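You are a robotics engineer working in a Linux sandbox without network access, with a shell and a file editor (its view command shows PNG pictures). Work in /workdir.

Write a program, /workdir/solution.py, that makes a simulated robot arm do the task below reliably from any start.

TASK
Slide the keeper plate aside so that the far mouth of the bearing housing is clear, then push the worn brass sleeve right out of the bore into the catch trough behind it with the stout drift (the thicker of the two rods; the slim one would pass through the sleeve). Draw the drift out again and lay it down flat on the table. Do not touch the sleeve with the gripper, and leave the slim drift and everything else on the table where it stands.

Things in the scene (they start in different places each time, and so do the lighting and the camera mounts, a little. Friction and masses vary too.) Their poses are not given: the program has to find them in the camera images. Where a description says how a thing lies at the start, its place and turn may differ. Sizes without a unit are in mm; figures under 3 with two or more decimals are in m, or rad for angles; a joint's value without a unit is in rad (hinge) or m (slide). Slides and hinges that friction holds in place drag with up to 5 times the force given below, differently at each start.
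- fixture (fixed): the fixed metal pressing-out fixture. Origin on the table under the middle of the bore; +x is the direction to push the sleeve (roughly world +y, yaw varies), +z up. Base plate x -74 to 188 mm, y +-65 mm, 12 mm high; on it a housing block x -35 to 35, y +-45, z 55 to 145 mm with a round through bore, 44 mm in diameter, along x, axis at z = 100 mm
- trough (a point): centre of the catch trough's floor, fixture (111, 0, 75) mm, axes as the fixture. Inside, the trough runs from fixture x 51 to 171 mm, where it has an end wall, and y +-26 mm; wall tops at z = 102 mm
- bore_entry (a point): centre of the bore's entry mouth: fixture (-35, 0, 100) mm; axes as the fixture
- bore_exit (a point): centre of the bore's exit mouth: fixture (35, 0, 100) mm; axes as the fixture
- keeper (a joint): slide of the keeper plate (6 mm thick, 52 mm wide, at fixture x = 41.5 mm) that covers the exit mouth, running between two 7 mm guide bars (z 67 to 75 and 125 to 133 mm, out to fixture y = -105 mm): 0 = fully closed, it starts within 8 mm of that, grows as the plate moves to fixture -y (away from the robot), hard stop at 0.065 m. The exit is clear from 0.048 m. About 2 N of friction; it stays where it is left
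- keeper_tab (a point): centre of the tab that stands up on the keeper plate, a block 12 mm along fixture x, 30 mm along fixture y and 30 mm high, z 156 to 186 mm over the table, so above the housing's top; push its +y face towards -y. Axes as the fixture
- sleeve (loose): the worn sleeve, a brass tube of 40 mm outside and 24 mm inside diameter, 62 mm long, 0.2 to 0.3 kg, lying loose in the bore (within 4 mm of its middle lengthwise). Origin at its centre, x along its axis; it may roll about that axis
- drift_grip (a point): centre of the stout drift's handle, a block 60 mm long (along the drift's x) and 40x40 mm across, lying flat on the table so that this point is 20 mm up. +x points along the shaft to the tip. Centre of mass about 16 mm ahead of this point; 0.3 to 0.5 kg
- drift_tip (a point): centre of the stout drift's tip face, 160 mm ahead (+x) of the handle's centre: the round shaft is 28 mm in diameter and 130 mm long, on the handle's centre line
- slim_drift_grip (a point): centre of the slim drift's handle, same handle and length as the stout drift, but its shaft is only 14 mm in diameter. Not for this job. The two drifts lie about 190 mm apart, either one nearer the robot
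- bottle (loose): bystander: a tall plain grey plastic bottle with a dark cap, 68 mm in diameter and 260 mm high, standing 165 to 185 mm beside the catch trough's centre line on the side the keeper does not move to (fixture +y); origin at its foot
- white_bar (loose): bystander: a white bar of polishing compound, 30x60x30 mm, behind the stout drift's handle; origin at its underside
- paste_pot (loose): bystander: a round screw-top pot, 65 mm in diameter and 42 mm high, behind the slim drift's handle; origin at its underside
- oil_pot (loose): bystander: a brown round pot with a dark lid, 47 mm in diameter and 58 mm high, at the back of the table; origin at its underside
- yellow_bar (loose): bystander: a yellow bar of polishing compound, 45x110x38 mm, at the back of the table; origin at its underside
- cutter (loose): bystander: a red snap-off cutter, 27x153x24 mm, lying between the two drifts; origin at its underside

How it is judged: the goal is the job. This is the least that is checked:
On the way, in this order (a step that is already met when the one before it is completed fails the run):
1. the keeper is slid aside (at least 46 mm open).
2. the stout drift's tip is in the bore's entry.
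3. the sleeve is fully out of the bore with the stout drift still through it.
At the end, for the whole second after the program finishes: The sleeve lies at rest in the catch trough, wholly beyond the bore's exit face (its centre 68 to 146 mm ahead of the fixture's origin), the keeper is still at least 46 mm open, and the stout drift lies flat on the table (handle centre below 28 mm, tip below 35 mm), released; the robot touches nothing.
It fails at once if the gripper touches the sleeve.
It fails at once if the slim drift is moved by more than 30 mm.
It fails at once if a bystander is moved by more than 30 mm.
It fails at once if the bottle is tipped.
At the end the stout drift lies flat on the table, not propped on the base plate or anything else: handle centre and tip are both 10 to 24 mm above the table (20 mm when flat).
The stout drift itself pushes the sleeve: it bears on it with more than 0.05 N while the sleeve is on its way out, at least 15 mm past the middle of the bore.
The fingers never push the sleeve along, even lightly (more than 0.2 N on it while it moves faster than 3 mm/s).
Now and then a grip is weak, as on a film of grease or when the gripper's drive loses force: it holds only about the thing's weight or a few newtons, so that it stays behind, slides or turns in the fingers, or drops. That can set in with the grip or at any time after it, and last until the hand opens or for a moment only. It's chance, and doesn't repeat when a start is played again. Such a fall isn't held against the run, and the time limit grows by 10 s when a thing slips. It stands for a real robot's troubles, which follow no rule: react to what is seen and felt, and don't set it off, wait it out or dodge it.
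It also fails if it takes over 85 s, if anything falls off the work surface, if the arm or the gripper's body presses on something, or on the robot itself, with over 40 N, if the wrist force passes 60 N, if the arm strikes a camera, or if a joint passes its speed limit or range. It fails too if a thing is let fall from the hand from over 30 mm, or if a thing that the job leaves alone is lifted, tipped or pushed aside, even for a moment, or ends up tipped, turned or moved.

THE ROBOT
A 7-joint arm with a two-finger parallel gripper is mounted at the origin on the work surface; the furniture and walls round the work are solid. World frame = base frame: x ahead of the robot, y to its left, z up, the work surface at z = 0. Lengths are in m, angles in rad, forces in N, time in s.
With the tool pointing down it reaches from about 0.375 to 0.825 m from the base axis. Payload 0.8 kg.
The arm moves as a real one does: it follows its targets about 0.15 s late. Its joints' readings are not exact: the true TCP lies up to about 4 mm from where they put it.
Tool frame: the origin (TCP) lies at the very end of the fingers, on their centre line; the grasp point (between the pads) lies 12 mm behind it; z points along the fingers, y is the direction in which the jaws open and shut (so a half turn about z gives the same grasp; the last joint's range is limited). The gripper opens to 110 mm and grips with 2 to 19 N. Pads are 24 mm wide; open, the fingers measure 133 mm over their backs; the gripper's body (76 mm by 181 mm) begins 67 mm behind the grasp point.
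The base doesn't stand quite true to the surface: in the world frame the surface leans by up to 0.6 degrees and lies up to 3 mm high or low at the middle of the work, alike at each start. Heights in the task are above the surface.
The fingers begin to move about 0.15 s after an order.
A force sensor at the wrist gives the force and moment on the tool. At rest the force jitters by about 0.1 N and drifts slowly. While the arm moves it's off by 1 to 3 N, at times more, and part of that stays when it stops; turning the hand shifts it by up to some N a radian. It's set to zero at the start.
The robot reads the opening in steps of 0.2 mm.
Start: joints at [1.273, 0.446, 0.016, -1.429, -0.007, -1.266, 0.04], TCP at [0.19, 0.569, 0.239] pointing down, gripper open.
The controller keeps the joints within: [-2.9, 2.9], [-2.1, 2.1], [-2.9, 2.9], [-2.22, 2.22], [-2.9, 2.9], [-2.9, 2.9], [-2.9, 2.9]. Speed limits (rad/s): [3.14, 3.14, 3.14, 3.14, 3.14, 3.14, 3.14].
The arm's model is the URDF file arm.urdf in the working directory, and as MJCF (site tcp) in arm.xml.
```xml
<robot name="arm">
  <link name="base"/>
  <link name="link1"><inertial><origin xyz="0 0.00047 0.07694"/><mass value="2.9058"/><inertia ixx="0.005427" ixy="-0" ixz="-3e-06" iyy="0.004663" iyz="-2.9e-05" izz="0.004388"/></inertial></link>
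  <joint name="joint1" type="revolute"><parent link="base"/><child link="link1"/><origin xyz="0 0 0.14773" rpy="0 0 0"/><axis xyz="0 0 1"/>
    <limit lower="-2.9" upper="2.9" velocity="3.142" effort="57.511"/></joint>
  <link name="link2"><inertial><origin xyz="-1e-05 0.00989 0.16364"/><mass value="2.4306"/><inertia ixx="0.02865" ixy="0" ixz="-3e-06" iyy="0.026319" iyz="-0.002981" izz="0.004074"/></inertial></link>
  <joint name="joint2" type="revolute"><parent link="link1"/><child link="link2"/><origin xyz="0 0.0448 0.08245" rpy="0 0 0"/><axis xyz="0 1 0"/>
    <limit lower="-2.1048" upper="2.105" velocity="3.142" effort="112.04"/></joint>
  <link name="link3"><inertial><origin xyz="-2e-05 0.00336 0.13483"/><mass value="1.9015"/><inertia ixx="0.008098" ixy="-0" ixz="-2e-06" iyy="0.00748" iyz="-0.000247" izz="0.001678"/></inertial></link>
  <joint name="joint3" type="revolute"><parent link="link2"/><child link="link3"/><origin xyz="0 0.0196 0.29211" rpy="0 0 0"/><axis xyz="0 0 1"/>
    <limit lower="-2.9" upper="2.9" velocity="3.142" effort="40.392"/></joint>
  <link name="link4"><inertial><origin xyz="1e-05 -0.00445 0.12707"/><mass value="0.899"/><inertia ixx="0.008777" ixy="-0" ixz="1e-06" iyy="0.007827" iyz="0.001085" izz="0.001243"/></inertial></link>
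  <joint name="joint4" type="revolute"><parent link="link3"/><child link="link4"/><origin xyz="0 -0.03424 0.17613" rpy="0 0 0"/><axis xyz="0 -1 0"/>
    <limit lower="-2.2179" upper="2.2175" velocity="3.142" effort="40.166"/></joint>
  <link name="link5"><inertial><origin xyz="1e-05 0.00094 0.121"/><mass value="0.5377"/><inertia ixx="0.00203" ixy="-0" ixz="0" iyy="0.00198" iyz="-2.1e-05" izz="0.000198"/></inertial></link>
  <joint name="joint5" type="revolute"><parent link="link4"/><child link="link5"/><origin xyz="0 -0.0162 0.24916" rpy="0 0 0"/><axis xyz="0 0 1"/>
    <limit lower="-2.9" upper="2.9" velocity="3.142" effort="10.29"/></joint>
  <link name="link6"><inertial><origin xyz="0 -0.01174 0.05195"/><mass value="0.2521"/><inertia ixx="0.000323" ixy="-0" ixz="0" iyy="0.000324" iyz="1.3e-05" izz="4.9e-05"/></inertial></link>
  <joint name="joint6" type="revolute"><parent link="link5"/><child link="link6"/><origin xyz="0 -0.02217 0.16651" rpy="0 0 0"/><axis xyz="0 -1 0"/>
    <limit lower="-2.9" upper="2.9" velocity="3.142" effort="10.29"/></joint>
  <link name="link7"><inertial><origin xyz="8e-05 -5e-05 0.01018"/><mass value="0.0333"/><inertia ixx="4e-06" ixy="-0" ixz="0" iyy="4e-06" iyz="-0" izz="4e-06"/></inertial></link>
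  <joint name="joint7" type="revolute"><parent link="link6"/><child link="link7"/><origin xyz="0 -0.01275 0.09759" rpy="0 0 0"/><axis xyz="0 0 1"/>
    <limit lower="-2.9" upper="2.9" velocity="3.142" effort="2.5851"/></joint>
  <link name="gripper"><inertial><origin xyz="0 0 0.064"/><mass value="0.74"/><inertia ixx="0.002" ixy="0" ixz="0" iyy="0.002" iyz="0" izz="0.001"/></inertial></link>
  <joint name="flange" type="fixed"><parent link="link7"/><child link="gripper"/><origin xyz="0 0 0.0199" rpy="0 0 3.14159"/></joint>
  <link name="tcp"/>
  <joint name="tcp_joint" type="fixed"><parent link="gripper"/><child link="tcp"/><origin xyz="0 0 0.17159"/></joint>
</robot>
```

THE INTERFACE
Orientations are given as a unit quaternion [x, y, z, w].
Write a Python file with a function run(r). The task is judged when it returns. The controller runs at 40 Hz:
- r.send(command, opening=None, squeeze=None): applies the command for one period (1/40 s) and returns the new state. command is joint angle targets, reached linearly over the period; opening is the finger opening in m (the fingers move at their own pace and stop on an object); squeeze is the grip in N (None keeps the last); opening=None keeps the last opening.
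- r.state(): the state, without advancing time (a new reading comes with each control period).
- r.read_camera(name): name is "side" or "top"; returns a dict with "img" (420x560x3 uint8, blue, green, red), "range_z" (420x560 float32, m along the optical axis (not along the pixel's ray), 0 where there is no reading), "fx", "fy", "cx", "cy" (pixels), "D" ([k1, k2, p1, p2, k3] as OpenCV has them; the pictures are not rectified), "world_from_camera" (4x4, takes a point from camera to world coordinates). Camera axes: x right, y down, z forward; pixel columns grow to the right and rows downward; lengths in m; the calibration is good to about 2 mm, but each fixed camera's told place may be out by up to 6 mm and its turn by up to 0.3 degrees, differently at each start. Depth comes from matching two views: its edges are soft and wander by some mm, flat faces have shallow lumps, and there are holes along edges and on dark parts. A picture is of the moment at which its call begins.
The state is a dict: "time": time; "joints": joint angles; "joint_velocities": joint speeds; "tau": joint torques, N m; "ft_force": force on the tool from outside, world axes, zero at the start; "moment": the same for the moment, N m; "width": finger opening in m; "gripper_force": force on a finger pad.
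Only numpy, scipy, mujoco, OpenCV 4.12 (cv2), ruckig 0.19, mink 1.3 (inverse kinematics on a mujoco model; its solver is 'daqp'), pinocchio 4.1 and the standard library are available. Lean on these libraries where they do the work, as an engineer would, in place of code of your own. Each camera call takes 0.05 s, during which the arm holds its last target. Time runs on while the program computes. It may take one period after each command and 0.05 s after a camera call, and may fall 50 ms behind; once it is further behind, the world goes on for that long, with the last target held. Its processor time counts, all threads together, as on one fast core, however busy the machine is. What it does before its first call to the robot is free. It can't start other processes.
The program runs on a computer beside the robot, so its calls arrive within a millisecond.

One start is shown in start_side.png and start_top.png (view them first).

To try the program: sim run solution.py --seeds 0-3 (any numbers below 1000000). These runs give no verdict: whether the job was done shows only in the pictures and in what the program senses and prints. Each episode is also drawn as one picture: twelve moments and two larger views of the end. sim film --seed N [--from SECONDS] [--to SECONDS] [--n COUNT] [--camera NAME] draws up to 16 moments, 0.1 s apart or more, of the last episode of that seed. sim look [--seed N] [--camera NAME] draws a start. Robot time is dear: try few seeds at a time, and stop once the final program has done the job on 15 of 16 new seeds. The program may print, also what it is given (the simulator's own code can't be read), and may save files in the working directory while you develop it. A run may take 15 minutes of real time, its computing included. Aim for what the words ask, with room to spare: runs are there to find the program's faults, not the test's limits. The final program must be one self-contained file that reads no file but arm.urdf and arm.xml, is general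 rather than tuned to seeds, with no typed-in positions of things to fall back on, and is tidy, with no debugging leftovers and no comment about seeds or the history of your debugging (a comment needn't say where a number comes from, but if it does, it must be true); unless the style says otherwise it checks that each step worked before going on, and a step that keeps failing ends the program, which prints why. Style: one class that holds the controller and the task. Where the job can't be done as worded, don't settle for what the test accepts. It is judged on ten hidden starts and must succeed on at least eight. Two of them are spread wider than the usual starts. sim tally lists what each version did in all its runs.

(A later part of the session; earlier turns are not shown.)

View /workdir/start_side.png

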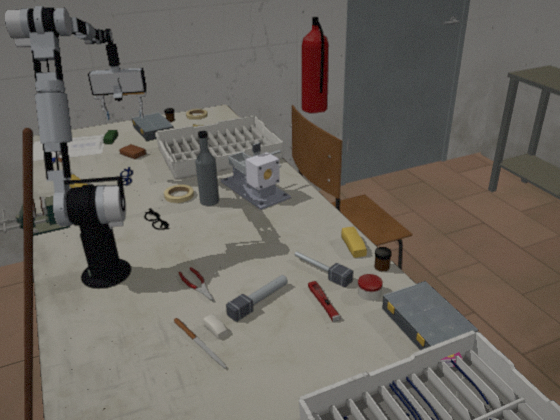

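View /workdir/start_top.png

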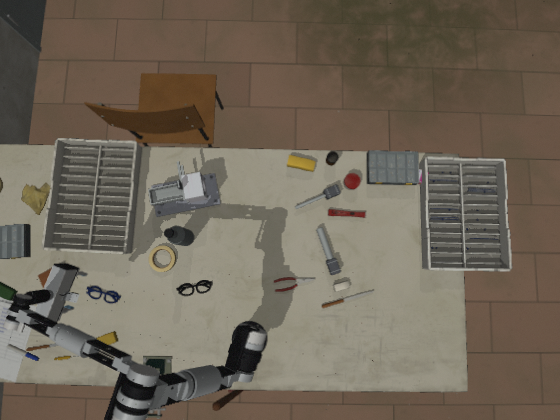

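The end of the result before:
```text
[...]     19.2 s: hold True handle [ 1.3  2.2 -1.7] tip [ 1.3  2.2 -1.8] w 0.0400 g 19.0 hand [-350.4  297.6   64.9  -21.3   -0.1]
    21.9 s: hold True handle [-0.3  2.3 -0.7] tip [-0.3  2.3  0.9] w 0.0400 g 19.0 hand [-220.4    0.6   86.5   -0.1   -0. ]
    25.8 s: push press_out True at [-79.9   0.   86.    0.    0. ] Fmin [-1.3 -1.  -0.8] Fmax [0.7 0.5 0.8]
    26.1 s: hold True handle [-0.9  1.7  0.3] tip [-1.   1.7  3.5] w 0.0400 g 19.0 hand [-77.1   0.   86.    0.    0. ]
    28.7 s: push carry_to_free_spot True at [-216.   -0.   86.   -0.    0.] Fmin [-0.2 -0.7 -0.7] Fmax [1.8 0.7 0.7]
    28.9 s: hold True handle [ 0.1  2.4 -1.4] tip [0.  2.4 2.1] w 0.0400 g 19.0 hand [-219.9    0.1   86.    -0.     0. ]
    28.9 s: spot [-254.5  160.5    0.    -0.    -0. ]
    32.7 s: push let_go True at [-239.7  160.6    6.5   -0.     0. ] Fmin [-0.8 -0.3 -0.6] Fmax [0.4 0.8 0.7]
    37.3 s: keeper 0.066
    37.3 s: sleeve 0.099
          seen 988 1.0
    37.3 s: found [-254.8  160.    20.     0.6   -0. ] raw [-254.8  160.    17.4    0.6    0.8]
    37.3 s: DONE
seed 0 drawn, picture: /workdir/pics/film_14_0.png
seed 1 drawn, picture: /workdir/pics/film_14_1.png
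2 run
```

View /workdir/pics/film_14_0.png

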